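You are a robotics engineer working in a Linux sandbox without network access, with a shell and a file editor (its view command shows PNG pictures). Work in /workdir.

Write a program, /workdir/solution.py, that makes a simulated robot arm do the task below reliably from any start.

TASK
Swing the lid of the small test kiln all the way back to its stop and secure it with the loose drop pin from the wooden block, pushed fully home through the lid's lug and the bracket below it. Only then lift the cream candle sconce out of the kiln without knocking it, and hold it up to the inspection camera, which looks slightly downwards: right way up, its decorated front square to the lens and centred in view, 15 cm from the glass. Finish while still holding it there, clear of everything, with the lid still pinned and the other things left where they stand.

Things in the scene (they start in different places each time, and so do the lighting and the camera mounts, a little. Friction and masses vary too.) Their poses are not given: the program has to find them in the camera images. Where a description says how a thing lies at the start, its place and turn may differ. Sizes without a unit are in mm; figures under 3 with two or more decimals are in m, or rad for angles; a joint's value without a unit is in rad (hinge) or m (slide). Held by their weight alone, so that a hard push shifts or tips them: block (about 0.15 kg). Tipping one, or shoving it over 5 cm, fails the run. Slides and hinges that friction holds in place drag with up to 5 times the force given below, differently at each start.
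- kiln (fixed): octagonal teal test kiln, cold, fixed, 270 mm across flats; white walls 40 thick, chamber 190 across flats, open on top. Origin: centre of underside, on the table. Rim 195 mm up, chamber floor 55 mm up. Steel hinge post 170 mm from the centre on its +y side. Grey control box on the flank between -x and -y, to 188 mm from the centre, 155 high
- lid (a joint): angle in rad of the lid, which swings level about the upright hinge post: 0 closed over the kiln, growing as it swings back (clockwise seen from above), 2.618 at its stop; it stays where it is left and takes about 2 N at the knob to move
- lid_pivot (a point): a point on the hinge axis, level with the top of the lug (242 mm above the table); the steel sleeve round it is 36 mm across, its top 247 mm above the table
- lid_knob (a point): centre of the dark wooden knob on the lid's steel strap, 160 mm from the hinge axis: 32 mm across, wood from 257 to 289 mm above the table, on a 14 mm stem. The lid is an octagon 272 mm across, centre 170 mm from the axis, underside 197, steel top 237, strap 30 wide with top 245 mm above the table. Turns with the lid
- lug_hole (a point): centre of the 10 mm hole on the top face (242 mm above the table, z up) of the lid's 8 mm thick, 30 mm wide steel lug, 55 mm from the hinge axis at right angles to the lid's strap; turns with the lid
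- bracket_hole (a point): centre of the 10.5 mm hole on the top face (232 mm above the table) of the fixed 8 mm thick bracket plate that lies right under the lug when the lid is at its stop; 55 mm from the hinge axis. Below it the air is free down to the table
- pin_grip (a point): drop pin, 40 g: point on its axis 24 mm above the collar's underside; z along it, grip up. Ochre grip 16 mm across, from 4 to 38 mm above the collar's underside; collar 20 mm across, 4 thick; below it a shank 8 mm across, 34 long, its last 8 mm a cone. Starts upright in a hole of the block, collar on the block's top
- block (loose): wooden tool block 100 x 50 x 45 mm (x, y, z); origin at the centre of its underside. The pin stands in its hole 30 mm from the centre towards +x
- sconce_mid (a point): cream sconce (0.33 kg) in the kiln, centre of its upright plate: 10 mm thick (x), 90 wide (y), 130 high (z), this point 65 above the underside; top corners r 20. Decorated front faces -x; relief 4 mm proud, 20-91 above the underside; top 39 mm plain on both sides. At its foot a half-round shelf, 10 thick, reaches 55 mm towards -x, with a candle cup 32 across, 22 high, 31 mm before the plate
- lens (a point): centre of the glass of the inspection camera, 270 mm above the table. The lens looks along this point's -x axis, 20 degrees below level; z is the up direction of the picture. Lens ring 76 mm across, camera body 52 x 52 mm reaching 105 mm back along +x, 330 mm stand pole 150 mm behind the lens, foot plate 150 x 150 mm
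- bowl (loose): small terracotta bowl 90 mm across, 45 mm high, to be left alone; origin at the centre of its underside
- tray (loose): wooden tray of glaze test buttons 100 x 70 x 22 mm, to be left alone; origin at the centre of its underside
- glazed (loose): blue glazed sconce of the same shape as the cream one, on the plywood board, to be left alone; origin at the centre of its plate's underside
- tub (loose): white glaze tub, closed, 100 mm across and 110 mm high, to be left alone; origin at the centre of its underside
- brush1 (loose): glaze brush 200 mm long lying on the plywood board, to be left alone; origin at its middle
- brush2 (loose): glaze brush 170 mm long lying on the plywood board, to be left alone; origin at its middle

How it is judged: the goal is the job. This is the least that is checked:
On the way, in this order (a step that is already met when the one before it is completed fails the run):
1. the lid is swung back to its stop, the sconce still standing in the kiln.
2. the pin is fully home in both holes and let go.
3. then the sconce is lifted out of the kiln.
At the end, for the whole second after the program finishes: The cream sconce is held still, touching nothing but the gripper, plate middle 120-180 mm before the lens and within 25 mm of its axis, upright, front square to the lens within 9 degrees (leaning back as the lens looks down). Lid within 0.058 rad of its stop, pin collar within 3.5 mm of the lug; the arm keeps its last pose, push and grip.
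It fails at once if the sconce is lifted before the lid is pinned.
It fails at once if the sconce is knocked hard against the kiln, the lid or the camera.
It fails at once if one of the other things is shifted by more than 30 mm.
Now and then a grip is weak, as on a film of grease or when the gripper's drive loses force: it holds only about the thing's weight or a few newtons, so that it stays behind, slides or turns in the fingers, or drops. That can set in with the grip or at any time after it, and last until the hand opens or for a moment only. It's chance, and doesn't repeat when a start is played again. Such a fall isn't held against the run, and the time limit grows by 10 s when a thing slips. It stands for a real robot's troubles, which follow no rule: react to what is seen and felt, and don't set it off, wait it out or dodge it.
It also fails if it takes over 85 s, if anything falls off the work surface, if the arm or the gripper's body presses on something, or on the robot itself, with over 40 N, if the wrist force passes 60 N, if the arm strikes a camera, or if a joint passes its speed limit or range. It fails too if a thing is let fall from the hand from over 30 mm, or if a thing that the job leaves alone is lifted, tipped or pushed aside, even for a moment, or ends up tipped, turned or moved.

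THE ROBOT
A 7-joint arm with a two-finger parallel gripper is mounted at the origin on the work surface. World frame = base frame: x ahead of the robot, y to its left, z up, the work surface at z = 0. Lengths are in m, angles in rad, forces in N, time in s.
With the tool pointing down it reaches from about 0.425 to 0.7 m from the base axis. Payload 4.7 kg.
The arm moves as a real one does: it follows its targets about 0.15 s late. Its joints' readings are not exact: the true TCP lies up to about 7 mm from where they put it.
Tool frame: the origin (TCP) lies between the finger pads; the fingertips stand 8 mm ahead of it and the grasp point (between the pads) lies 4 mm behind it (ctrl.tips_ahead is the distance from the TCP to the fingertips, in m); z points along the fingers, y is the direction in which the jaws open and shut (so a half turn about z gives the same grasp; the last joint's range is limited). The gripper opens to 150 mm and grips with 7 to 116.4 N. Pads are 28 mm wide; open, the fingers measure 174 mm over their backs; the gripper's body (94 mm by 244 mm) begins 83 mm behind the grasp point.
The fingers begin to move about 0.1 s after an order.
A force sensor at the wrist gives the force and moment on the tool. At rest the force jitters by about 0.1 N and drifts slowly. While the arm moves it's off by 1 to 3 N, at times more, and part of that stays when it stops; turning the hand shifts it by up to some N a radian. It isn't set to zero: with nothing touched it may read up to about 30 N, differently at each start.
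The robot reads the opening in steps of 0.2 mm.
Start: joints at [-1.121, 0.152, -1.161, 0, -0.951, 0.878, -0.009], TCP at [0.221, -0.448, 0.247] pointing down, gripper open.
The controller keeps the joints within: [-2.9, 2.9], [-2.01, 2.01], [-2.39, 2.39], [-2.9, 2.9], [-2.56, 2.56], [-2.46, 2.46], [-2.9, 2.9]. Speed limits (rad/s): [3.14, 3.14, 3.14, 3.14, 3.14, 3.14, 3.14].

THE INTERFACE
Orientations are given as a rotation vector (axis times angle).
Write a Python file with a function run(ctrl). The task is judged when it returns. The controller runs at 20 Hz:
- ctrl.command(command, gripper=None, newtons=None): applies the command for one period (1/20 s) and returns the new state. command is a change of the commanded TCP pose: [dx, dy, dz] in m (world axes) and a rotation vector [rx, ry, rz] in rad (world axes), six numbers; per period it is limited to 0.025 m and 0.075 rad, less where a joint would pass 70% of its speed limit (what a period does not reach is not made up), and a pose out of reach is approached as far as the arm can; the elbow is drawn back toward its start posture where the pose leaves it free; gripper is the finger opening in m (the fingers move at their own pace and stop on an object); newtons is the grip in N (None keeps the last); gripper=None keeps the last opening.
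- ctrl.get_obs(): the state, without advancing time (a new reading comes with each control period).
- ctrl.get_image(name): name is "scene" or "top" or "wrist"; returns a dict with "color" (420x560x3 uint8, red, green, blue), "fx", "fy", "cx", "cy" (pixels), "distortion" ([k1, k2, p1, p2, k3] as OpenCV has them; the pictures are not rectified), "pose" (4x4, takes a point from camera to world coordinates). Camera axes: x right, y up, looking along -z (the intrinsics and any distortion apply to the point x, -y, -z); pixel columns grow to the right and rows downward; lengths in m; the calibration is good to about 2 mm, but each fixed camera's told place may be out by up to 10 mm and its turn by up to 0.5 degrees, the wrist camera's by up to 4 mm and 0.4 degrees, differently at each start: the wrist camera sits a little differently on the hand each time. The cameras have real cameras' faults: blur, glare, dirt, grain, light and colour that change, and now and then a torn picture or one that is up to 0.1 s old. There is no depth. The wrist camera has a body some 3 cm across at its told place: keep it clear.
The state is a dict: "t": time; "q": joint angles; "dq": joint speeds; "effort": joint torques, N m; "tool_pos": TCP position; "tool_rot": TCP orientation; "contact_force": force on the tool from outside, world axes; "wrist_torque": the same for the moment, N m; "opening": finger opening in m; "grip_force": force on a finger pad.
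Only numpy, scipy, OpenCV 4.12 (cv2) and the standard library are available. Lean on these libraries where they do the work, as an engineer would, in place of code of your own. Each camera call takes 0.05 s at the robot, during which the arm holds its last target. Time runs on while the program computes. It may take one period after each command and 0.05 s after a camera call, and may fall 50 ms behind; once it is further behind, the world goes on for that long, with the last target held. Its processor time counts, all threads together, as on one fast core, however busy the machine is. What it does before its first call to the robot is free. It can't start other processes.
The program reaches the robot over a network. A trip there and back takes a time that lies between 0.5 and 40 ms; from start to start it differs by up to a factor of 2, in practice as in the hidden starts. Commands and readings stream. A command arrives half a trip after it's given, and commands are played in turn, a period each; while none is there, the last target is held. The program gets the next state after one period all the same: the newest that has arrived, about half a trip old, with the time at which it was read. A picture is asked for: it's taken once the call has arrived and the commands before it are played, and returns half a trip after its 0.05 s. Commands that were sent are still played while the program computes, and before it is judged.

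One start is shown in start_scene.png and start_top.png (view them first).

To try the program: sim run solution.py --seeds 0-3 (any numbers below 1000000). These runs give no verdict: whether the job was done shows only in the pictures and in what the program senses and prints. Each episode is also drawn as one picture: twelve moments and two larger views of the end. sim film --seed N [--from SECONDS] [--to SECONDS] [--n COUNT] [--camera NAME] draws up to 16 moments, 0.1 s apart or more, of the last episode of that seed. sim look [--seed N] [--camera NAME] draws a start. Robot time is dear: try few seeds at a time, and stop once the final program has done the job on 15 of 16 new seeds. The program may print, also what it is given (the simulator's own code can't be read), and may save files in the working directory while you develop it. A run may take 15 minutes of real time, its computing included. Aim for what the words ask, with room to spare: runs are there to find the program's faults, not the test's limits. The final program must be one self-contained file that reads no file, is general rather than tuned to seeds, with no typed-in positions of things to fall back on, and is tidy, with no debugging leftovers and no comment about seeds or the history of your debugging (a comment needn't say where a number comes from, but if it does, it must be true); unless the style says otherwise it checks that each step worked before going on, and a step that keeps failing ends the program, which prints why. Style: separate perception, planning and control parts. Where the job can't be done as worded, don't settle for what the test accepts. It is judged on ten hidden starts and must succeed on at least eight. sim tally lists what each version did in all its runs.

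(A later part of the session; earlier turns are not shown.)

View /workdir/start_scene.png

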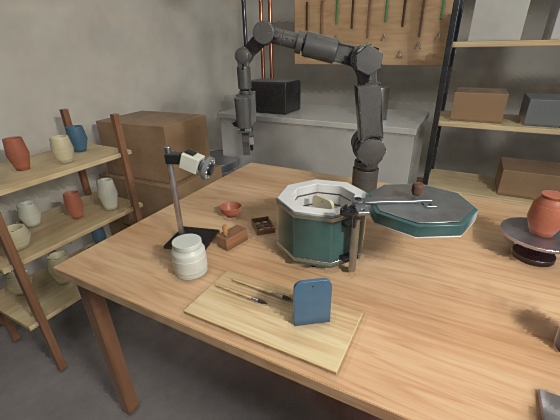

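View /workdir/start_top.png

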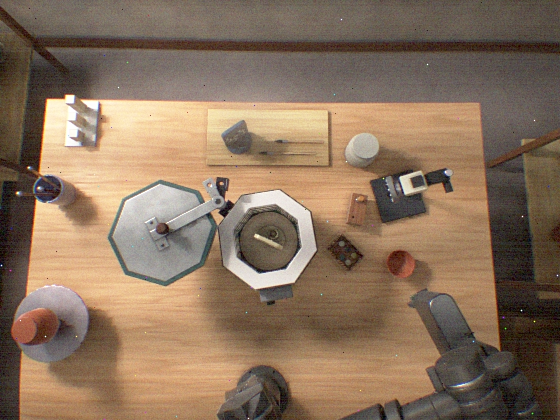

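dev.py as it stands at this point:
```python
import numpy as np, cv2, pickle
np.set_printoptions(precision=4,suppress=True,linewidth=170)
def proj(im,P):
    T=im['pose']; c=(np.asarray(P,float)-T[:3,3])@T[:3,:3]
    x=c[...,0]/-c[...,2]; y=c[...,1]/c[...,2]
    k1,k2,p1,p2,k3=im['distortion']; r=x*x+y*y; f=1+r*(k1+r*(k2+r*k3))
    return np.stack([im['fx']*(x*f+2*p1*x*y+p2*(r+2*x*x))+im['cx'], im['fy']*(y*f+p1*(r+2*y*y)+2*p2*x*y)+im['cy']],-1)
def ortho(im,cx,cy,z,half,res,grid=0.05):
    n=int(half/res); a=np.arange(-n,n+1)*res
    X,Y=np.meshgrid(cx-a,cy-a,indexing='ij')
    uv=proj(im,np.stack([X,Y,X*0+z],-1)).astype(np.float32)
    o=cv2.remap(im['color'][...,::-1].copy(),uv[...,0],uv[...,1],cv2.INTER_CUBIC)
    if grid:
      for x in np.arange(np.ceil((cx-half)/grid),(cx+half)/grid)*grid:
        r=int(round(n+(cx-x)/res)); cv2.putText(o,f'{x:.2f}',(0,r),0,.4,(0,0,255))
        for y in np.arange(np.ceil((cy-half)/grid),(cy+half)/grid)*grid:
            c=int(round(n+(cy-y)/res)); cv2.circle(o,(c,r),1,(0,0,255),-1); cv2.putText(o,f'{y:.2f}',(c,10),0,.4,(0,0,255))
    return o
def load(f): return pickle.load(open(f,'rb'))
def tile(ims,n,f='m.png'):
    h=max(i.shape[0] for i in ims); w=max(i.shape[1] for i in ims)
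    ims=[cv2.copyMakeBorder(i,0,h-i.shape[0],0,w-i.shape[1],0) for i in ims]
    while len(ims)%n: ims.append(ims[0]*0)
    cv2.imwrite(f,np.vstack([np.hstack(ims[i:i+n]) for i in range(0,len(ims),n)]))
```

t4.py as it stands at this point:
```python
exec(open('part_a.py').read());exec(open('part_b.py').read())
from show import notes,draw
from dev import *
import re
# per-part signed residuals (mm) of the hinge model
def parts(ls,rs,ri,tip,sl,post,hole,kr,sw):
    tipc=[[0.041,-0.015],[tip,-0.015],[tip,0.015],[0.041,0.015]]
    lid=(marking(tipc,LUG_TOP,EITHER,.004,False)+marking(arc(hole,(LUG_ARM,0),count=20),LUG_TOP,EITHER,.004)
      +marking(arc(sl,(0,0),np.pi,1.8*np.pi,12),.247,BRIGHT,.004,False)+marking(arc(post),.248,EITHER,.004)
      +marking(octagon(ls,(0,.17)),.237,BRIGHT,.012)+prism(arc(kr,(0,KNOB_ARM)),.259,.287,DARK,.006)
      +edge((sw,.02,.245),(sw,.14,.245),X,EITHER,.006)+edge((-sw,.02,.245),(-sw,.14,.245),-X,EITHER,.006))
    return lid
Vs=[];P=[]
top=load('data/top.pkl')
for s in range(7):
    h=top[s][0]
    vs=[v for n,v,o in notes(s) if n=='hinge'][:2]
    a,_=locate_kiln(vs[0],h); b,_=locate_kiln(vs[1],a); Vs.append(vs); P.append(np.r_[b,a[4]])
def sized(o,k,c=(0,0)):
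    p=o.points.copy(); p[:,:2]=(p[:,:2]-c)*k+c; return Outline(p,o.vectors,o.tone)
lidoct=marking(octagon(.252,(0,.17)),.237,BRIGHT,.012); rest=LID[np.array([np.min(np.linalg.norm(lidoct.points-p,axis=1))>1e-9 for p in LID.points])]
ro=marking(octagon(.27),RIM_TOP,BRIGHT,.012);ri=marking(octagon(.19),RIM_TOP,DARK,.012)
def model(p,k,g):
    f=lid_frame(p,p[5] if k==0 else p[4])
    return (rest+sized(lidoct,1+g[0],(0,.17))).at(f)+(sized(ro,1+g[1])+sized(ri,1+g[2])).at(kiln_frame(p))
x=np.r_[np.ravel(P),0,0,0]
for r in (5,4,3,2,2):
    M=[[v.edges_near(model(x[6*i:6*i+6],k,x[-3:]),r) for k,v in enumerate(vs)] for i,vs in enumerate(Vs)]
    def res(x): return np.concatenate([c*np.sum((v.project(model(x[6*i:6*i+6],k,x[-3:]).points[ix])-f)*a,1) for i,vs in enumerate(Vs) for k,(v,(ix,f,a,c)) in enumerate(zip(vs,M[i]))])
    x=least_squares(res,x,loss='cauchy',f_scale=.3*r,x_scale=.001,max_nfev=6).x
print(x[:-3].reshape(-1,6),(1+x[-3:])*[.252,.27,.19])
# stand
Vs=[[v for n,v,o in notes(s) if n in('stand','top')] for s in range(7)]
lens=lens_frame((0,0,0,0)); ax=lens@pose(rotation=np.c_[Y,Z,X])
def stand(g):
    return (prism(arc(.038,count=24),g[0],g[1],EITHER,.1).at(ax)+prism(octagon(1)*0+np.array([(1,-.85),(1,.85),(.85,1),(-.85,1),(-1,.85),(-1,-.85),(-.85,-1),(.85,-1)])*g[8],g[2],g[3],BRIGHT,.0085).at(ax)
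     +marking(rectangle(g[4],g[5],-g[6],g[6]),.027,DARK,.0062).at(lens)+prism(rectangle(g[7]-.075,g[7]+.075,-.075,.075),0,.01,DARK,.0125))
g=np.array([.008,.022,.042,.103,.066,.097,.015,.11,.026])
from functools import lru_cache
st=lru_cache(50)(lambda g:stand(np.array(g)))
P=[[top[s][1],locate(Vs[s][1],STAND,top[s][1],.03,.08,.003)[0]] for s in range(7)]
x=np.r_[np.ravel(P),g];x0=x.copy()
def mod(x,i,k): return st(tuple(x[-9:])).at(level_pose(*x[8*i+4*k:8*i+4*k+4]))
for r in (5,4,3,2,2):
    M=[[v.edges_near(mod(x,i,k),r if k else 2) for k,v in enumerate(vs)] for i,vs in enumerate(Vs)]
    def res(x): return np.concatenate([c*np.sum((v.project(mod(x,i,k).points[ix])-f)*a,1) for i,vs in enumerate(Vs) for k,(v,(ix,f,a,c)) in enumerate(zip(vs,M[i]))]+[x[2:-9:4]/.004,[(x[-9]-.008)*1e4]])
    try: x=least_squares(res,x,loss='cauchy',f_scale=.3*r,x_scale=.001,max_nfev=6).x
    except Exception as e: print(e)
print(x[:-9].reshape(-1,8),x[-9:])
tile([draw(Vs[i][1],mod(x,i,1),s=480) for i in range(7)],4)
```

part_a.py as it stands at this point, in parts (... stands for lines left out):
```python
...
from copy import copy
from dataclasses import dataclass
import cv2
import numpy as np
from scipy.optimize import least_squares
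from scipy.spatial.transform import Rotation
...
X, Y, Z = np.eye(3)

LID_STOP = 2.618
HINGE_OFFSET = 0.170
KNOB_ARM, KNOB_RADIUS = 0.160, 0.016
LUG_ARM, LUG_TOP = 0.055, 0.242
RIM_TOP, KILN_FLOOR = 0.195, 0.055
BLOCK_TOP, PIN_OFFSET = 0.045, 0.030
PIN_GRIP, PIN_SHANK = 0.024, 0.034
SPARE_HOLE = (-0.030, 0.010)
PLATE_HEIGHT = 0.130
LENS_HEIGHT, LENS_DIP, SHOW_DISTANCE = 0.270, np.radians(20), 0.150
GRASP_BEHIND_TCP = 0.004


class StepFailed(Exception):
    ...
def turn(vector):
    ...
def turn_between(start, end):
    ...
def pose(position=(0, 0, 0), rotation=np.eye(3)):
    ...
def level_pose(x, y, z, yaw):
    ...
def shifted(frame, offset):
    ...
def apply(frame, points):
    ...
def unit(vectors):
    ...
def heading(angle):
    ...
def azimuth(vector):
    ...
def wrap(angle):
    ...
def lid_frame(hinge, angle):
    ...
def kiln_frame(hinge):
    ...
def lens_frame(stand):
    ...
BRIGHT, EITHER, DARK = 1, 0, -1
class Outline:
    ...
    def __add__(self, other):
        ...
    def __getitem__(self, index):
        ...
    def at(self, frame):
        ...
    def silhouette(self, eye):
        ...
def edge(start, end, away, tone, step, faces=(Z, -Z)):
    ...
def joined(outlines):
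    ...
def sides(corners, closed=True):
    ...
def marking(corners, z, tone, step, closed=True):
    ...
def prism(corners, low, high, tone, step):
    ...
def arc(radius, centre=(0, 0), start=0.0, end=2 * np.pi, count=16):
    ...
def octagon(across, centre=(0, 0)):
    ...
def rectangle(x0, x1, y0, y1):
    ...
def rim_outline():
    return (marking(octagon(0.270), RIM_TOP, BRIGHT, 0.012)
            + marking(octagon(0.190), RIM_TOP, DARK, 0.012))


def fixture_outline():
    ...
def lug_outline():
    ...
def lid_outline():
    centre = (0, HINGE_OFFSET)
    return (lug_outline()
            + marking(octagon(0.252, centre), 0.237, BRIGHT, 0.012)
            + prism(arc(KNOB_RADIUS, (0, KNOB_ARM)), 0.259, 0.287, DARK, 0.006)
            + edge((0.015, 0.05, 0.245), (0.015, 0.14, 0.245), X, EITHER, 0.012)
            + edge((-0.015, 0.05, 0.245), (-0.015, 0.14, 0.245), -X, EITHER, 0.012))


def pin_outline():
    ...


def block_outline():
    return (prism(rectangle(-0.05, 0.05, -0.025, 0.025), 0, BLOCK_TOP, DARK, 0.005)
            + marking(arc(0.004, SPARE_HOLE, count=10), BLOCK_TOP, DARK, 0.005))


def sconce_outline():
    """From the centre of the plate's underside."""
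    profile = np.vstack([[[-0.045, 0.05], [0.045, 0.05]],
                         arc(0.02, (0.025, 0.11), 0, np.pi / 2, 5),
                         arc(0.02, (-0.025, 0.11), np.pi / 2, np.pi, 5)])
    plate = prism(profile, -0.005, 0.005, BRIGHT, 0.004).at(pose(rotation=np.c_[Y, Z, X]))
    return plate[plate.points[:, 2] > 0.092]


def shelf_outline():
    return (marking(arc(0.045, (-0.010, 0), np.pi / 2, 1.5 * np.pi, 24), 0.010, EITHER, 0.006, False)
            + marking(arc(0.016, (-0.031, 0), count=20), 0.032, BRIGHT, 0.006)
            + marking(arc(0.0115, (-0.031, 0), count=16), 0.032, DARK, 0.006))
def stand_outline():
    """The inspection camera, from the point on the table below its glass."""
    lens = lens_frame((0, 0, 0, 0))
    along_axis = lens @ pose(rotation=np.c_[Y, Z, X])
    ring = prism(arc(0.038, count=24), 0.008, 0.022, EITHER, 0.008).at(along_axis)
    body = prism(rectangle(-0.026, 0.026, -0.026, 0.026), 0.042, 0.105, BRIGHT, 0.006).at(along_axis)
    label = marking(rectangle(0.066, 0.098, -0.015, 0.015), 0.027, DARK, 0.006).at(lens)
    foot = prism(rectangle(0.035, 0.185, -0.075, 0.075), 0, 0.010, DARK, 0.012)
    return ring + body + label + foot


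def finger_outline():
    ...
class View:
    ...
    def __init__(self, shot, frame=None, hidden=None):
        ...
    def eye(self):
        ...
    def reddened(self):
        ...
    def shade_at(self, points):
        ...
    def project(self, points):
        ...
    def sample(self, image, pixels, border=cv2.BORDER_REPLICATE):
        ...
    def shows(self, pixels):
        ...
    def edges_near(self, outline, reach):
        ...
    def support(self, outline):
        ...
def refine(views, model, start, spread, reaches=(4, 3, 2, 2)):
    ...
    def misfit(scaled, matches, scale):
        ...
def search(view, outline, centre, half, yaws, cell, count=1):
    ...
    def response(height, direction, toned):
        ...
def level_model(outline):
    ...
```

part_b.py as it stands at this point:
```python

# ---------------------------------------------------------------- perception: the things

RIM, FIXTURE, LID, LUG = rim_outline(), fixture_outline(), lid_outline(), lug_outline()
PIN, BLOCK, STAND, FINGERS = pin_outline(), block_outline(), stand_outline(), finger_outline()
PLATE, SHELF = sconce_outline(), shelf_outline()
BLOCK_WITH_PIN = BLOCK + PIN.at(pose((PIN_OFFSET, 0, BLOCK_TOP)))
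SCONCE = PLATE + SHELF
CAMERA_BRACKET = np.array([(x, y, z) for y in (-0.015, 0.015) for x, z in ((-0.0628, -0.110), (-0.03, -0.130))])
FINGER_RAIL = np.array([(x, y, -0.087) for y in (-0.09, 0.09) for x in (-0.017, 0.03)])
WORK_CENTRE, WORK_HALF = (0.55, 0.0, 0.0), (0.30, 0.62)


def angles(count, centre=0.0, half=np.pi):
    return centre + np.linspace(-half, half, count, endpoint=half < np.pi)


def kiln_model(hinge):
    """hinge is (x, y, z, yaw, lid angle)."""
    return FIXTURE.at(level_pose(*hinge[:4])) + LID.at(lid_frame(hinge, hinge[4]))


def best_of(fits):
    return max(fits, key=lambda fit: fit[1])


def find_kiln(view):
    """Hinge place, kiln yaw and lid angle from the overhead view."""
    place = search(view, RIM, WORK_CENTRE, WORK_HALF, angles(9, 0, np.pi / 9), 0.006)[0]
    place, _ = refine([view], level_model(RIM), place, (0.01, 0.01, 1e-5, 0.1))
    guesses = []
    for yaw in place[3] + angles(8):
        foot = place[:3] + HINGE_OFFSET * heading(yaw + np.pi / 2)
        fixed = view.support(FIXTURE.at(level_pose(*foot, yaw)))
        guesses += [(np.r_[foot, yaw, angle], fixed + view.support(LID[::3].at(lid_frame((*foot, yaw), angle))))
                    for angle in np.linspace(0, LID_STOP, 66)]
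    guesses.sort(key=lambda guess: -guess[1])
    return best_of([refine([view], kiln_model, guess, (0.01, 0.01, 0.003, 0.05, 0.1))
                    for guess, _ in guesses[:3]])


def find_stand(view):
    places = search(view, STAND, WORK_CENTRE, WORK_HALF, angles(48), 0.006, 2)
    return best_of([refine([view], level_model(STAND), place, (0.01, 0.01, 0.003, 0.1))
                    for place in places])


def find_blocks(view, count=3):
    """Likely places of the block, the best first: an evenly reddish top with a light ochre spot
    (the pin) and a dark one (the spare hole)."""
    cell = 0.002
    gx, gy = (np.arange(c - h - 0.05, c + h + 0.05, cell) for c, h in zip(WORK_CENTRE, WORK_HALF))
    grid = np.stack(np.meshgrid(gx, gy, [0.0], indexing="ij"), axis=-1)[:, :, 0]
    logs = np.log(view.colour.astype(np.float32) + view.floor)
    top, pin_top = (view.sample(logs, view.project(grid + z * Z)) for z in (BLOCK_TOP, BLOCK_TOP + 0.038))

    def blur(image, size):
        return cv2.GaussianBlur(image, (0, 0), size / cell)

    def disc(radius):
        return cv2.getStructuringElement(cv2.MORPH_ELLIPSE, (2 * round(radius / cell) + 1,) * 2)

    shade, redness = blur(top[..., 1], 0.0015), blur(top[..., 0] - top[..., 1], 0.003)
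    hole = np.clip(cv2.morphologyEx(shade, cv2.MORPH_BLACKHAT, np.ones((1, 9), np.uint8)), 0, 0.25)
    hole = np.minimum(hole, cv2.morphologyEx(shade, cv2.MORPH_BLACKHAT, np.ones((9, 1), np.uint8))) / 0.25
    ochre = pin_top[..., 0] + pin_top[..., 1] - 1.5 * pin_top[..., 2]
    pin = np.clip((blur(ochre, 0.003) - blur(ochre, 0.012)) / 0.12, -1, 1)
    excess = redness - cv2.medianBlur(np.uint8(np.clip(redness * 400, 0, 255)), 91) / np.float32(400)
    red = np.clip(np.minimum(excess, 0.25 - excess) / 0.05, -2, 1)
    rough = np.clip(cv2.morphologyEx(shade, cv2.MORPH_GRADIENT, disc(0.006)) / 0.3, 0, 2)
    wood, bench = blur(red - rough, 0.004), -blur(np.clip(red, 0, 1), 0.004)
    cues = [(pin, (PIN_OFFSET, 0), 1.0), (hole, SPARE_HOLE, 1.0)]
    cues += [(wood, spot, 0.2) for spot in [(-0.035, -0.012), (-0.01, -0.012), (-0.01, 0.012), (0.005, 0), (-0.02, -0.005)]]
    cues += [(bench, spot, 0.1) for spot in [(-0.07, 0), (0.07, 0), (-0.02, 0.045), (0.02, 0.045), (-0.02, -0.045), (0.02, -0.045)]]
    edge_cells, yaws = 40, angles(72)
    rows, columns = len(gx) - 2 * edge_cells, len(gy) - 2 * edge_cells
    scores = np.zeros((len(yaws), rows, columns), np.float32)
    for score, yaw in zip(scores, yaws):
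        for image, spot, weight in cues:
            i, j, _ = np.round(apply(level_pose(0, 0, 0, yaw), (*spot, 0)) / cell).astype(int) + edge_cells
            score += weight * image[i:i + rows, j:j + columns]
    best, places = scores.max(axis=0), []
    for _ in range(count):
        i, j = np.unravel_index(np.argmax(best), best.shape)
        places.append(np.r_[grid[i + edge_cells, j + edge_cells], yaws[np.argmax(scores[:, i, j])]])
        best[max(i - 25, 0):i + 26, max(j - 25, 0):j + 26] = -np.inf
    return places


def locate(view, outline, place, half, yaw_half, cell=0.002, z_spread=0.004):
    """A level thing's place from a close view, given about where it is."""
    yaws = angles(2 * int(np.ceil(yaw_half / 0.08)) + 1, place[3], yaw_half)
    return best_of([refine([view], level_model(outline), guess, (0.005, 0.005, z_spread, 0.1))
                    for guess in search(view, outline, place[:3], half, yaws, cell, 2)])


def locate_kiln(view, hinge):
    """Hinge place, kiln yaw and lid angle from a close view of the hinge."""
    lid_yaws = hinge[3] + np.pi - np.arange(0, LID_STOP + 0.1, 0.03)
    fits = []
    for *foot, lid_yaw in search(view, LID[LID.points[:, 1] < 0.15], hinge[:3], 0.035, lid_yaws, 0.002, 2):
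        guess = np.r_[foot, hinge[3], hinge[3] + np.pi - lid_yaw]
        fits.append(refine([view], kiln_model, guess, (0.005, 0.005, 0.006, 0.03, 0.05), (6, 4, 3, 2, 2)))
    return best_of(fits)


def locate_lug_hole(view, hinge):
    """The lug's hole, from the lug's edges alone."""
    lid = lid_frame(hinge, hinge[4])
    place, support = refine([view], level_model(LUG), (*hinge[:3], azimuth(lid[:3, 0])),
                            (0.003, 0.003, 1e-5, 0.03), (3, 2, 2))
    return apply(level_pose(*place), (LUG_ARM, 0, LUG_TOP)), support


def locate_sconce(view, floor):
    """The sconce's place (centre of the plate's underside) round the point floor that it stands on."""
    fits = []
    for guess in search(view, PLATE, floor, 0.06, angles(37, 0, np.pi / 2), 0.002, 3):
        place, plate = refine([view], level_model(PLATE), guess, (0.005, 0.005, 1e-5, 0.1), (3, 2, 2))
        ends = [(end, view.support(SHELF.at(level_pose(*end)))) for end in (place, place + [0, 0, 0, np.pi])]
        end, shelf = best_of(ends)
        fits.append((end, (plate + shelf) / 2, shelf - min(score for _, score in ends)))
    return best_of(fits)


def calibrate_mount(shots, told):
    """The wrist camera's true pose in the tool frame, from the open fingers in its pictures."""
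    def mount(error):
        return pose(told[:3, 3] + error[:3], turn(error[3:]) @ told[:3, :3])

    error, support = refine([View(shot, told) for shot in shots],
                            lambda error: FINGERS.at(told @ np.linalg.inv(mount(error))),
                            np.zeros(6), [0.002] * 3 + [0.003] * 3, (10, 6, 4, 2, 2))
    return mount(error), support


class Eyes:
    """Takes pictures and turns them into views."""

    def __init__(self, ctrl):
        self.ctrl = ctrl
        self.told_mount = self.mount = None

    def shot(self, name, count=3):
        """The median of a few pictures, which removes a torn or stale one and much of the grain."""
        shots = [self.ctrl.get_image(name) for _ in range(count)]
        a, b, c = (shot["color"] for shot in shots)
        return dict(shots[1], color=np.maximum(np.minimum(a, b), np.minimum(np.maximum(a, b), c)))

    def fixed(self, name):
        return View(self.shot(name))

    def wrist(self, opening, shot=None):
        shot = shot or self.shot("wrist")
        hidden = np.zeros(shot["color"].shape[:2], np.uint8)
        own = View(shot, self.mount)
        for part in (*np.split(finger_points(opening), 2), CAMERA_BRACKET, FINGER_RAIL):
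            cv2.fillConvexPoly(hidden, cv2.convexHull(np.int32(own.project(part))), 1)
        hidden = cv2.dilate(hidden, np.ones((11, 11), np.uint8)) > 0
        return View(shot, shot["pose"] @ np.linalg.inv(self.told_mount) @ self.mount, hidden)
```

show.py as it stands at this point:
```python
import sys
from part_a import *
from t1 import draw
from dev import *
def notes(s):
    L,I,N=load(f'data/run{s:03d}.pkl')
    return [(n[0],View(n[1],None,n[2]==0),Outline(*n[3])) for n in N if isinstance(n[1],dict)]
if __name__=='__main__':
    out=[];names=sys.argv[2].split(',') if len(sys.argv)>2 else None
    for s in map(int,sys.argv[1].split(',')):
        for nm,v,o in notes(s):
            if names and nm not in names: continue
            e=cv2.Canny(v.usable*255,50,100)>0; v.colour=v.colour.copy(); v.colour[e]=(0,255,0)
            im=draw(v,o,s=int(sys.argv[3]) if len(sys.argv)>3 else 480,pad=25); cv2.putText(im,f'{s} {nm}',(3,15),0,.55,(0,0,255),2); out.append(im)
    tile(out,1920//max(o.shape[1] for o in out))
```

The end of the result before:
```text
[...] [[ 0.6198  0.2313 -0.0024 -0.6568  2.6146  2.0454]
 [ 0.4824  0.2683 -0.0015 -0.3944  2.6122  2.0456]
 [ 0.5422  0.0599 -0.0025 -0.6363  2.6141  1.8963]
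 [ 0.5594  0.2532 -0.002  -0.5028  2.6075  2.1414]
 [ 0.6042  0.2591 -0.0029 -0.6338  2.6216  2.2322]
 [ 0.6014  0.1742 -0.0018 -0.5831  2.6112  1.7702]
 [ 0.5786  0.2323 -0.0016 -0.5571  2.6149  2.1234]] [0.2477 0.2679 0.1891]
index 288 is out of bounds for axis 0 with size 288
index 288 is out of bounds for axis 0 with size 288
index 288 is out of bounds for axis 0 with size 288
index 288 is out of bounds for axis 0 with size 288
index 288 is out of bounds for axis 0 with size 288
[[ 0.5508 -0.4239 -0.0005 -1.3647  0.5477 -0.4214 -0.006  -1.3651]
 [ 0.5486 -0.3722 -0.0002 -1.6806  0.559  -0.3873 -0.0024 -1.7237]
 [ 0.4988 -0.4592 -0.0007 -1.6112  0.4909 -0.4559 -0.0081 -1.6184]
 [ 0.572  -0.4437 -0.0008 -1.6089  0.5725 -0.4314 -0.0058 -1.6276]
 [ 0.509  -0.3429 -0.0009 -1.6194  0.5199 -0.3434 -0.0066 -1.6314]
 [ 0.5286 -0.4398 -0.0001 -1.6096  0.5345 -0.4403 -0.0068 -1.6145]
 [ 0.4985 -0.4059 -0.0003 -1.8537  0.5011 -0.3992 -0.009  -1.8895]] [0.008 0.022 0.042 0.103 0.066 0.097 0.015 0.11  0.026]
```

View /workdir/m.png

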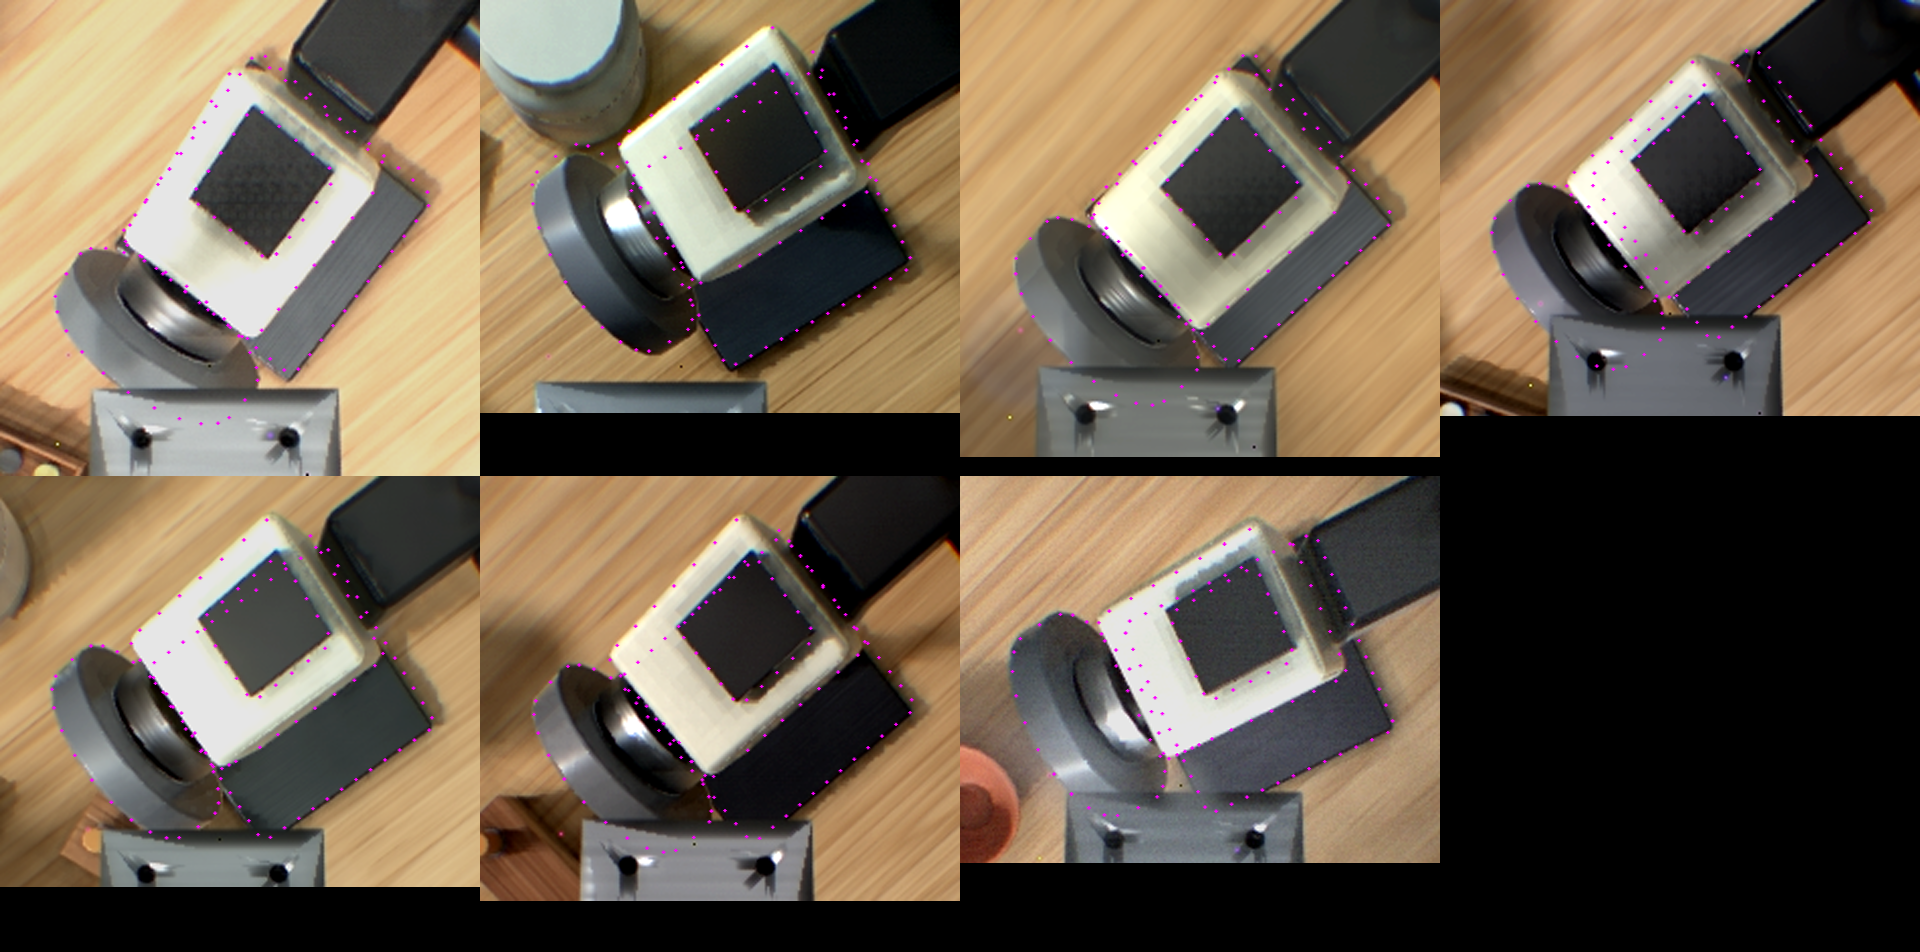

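```bash
cd /workdir; python3 - <<'E'
s=open('t4.py').read()
a=s.index('# per-part');b=s.index('# stand')
s=s[:a]+"top=load('data/top.pkl')\nround=lambda x:1\n"+s[b:]
s=s.replace("def stand(g):","""_e=edge
def edge(a,b,away,tone,step,faces=(Z,-Z)):
    a,b=np.array(a,float),np.array(b,float);n=1 if step==.1 else 8
    return Outline(a+np.outer((np.arange(n)+.5)/n,b-a),np.tile([unit(b-a),away,*faces],(n,1,1)),np.full(n,tone))
def stand(g):""").replace("round=lambda x:1\n","").replace(".027,DARK,.0062",".026+g[9],DARK,.0062").replace(".11,.026])",".11,.026,.001])").replace("-9:","-10:").replace(":-9",":-10").replace("x[-9]","x[-10]")
open('t4.py','w').write(s)
E
python3 t4.py
```

View /workdir/m.png

```text
[[ 0.5505 -0.4246  0.0002 -1.3592  0.5472 -0.4217 -0.0008 -1.3595]
 [ 0.5466 -0.3743  0.0009 -1.6564  0.556  -0.387  -0.0009 -1.6772]
 [ 0.4986 -0.4608 -0.0016 -1.613   0.49   -0.4565 -0.0017 -1.6081]
 [ 0.5716 -0.444  -0.0001 -1.6049  0.5717 -0.4324 -0.0009 -1.6166]
 [ 0.5087 -0.3432 -0.0004 -1.6159  0.5181 -0.3438 -0.0003 -1.613 ]
 [ 0.5282 -0.4428 -0.0025 -1.604   0.534  -0.4407 -0.0016 -1.6126]
 [ 0.4976 -0.4073 -0.0012 -1.8505  0.4999 -0.3998 -0.0004 -1.8689]] [0.008  0.0211 0.0423 0.0999 0.0667 0.0966 0.014  0.1057 0.0258 0.0081]
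```

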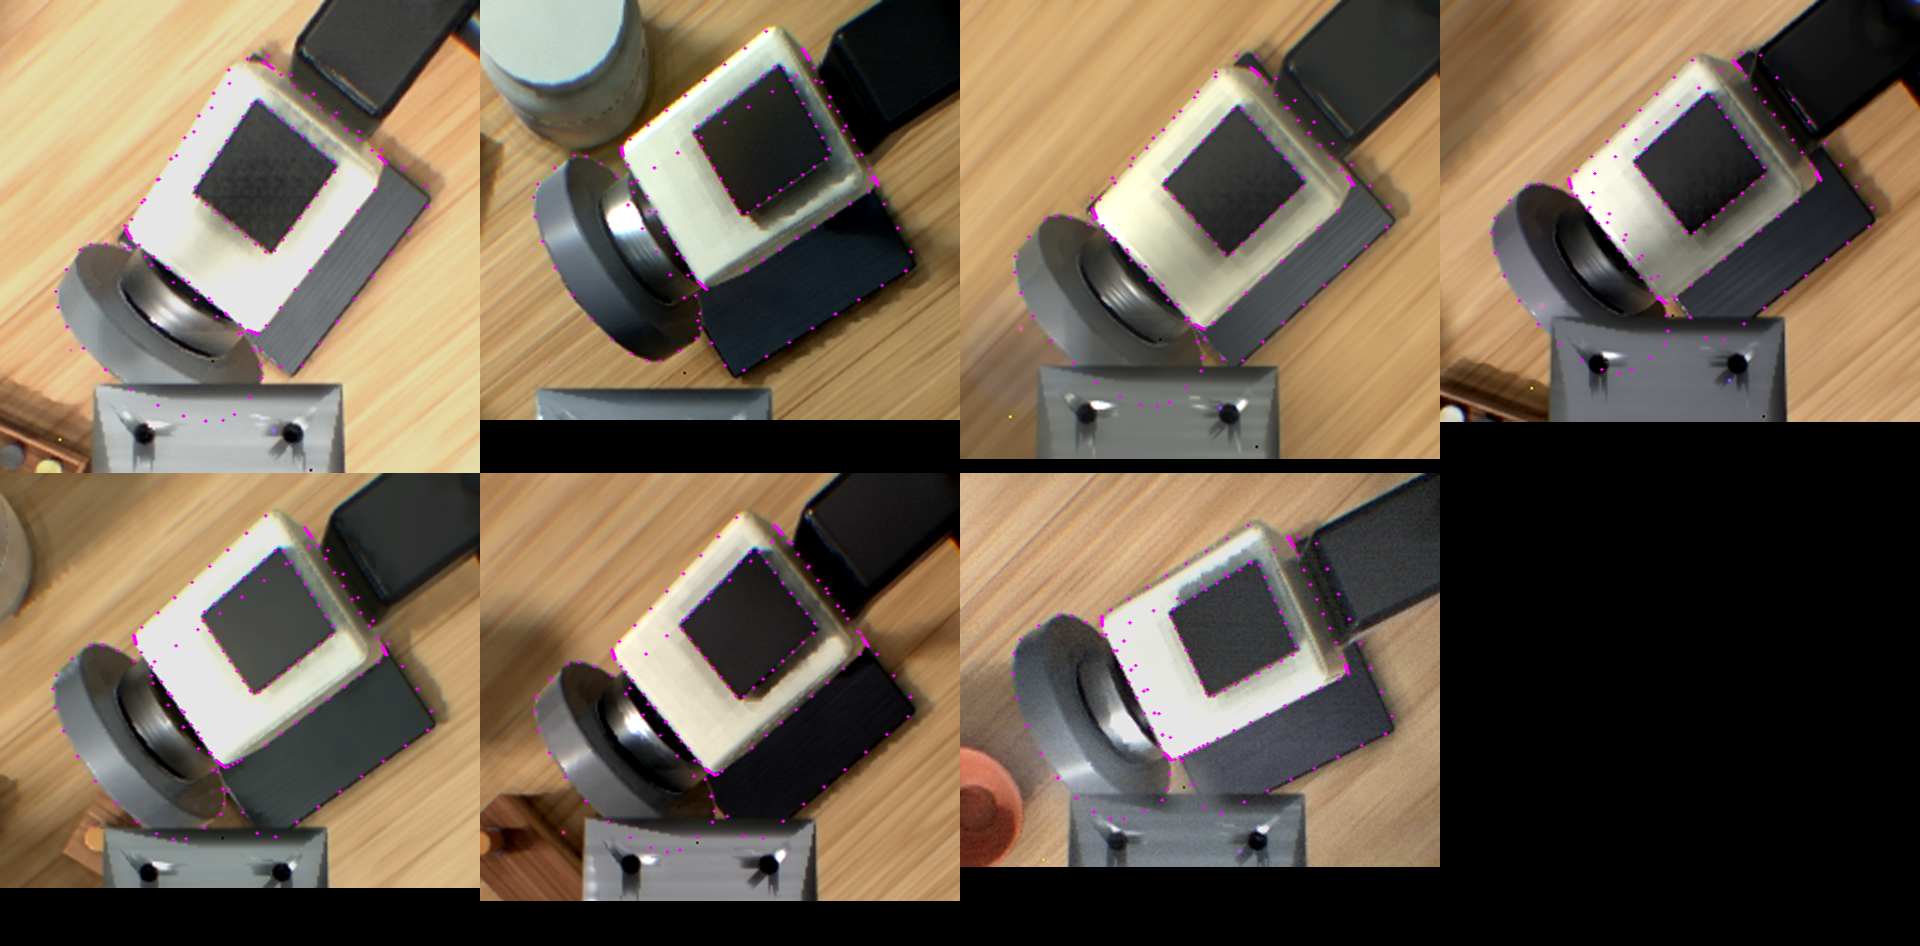

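```bash
cd /workdir; python3 - <<'E'
s=open('part_a.py').read()
s=s.replace("octagon(0.252, centre)","octagon(0.248, centre)").replace("marking(octagon(0.270)","marking(octagon(0.268)").replace("marking(octagon(0.190)","marking(octagon(0.189)")
s=s.replace("0.008, 0.022, EITHER","0.012, 0.025, EITHER").replace("rectangle(-0.026, 0.026, -0.026, 0.026), 0.042, 0.105","rectangle(-0.025, 0.025, -0.025, 0.025), 0.046, 0.104").replace("rectangle(0.066, 0.098, -0.015, 0.015), 0.027, DARK, 0.006","rectangle(0.071, 0.101, -0.014, 0.014), 0.034, DARK, 0.004")
s=s.replace("PIN_GRIP, PIN_SHANK = 0.024, 0.034","PIN_GRIP, PIN_SHANK, PIN_TOP = 0.026, 0.034, 0.038")
s=s.replace("""    return (prism(rectangle(-0.05, 0.05, -0.025, 0.025), 0, BLOCK_TOP, DARK, 0.005)
""","""    top = rectangle(-0.05, 0.05, -0.025, 0.025)
    return (prism(top, 0, BLOCK_TOP, DARK, 0.005) + marking(top, BLOCK_TOP, EITHER, 0.005)
""")
s=s.replace('''def sconce_outline():
    """From the centre of the plate's underside."""
    profile = np.vstack([[[-0.045, 0.05], [0.045, 0.05]],
                         arc(0.02, (0.025, 0.11), 0, np.pi / 2, 5),
                         arc(0.02, (-0.025, 0.11), np.pi / 2, np.pi, 5)])
    plate = prism(profile, -0.005, 0.005, BRIGHT, 0.004).at(pose(rotation=np.c_[Y, Z, X]))
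    return plate[plate.points[:, 2] > 0.092]
''','''def plate_outline(tone, step):
    """The sconce's plate, from the centre of its underside."""
    profile = np.vstack([[[-0.045, 0.0], [0.045, 0.0]],
                         arc(0.02, (0.025, 0.11), 0, np.pi / 2, 5),
                         arc(0.02, (-0.025, 0.11), np.pi / 2, np.pi, 5)])
    return prism(profile, -0.005, 0.005, tone, step).at(pose(rotation=np.c_[Y, Z, X]))


def whole_sconce_outline(step):
    shelf = np.vstack([[[-0.005, 0.045]], arc(0.045, (-0.010, 0), np.pi / 2, 1.5 * np.pi, 30), [[-0.005, -0.045]]])
    shelf = prism(shelf, 0, 0.010, EITHER, step)
    return plate_outline(EITHER, step) + shelf[shelf.points[:, 0] < -0.006]
''')
open('part_a.py','w').write(s)
s=open('part_b.py').read()
s=s.replace("PLATE, SHELF = sconce_outline(), shelf_outline()","PLATE, SHELF, SCONCE = plate_outline(BRIGHT, 0.004), shelf_outline(), whole_sconce_outline(0.004)\nPLATE = PLATE[PLATE.points[:, 2] > 0.092]").replace("\nSCONCE = PLATE + SHELF","")
s=s.replace("def calibrate_mount",'''def slipped(in_hand, slip):
    """The pose in the hand after a slip (x, z, turn about y) between the pads."""
    return pose((slip[0], 0, slip[1]), turn(slip[2] * Y)) @ in_hand


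def measure_slip(view, hand, in_hand):
    """How the sconce has moved between the pads, from the part of it that the wrist camera sees."""
    def model(slip):
        return SCONCE.at(hand @ slipped(in_hand, (0, *slip)))

    guesses = [(slide, roll) for slide in (0, 0.01, 0.02) for roll in np.arange(-0.3, 0.3, 0.02)]
    guesses.sort(key=lambda guess: 0.3 * abs(guess[1]) + 2 * guess[0] - view.support(model(guess)))
    slip, support = best_of([refine([view], model, guess, (0.01, 0.05), (3, 2, 2)) for guess in guesses[:2]])
    return np.r_[0, slip], support


def calibrate_mount''')
open('part_b.py','w').write(s)
E
cat > t5.py <<'E'
exec(open('part_a.py').read());exec(open('part_b.py').read());exec(open('part_c.py').read())
from show import notes,draw
from dev import *
import time
out=[]
for s in (0,1,2,3,5,6):
    L,I,N=load(f'data/run{s:03d}.pkl')
    ns=[(n,v,o) for n,v,o in notes(s) if n in('lift','final')][:2]
    W=[i for n,o,i in I if n=='wrist'][-6:]
    MOUNT=pose((-0.0778,-0.0006,-0.1952),turn([2.0915,-2.0906,-0.2579]))
    for (n,v,o),w in zip(ns,W[1::3]):
        hand=w['pose']@np.linalg.inv(MOUNT)
        side=1 if apply(np.linalg.inv(hand),o.points)[:,1].mean()<0 else -1
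        ih=np.linalg.inv(hand_pose((0,0,.113),-side*np.pi/2))
        t=time.time();sl,q=measure_slip(v,hand,ih); print(s,n,sl,round(q,2),round(time.time()-t,2))
        out.append(draw(v,SCONCE.at(hand@slipped(ih,sl)),((190,130),(370,260)),2.6))
tile(out,4)
top=load('data/top.pkl')
for s in range(7):
    for n,v,o in notes(s):
        if n=='block': 
            p,q=locate(v,BLOCK_WITH_PIN,top[s][2],.035,.24);print(s,p,q)
E
python3 t5.py
```

View /workdir/m.png

```text
0 lift [ 0.     -0.0041  0.013 ] 0.92 0.05
0 final [0.     0.0163 0.038 ] 0.58 0.04
1 lift [0.     0.0039 0.0111] 0.94 0.05
1 final [0.     0.0066 0.017 ] 0.88 0.05
2 lift [0.     0.0212 0.1661] 0.42 0.05
2 final [ 0.      0.0032 -0.1317] 0.19 0.05
3 lift [0.     0.0091 0.0221] 0.79 0.05
3 final [0.     0.0087 0.0189] 0.87 0.05
5 lift [0.     0.0007 0.0244] 0.98 0.04
5 final [0.     0.0198 0.0449] 0.97 0.04
6 lift [ 0.     -0.0019  0.0167] 0.75 0.05
6 final [0.     0.0005 0.0143] 0.77 0.05
0 [ 0.3305 -0.3618 -0.0007  0.0322] 0.6911902097347896
1 [ 0.6208 -0.2017 -0.002  -0.2018] 0.6860152351891967
2 [ 0.6523 -0.2662 -0.0024  0.778 ] 0.6228340971971712
3 [ 0.4327 -0.3265 -0.0001 -0.5614] 0.6152262170338036
4 [ 0.4864 -0.3    -0.0036  0.3666] 0.5225709360825448
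5 [ 0.5497 -0.3446 -0.0032  0.0134] 0.7470926384030234
6 [ 0.3586 -0.2633  0.0017 -0.6067] 0.6557810899782375
```

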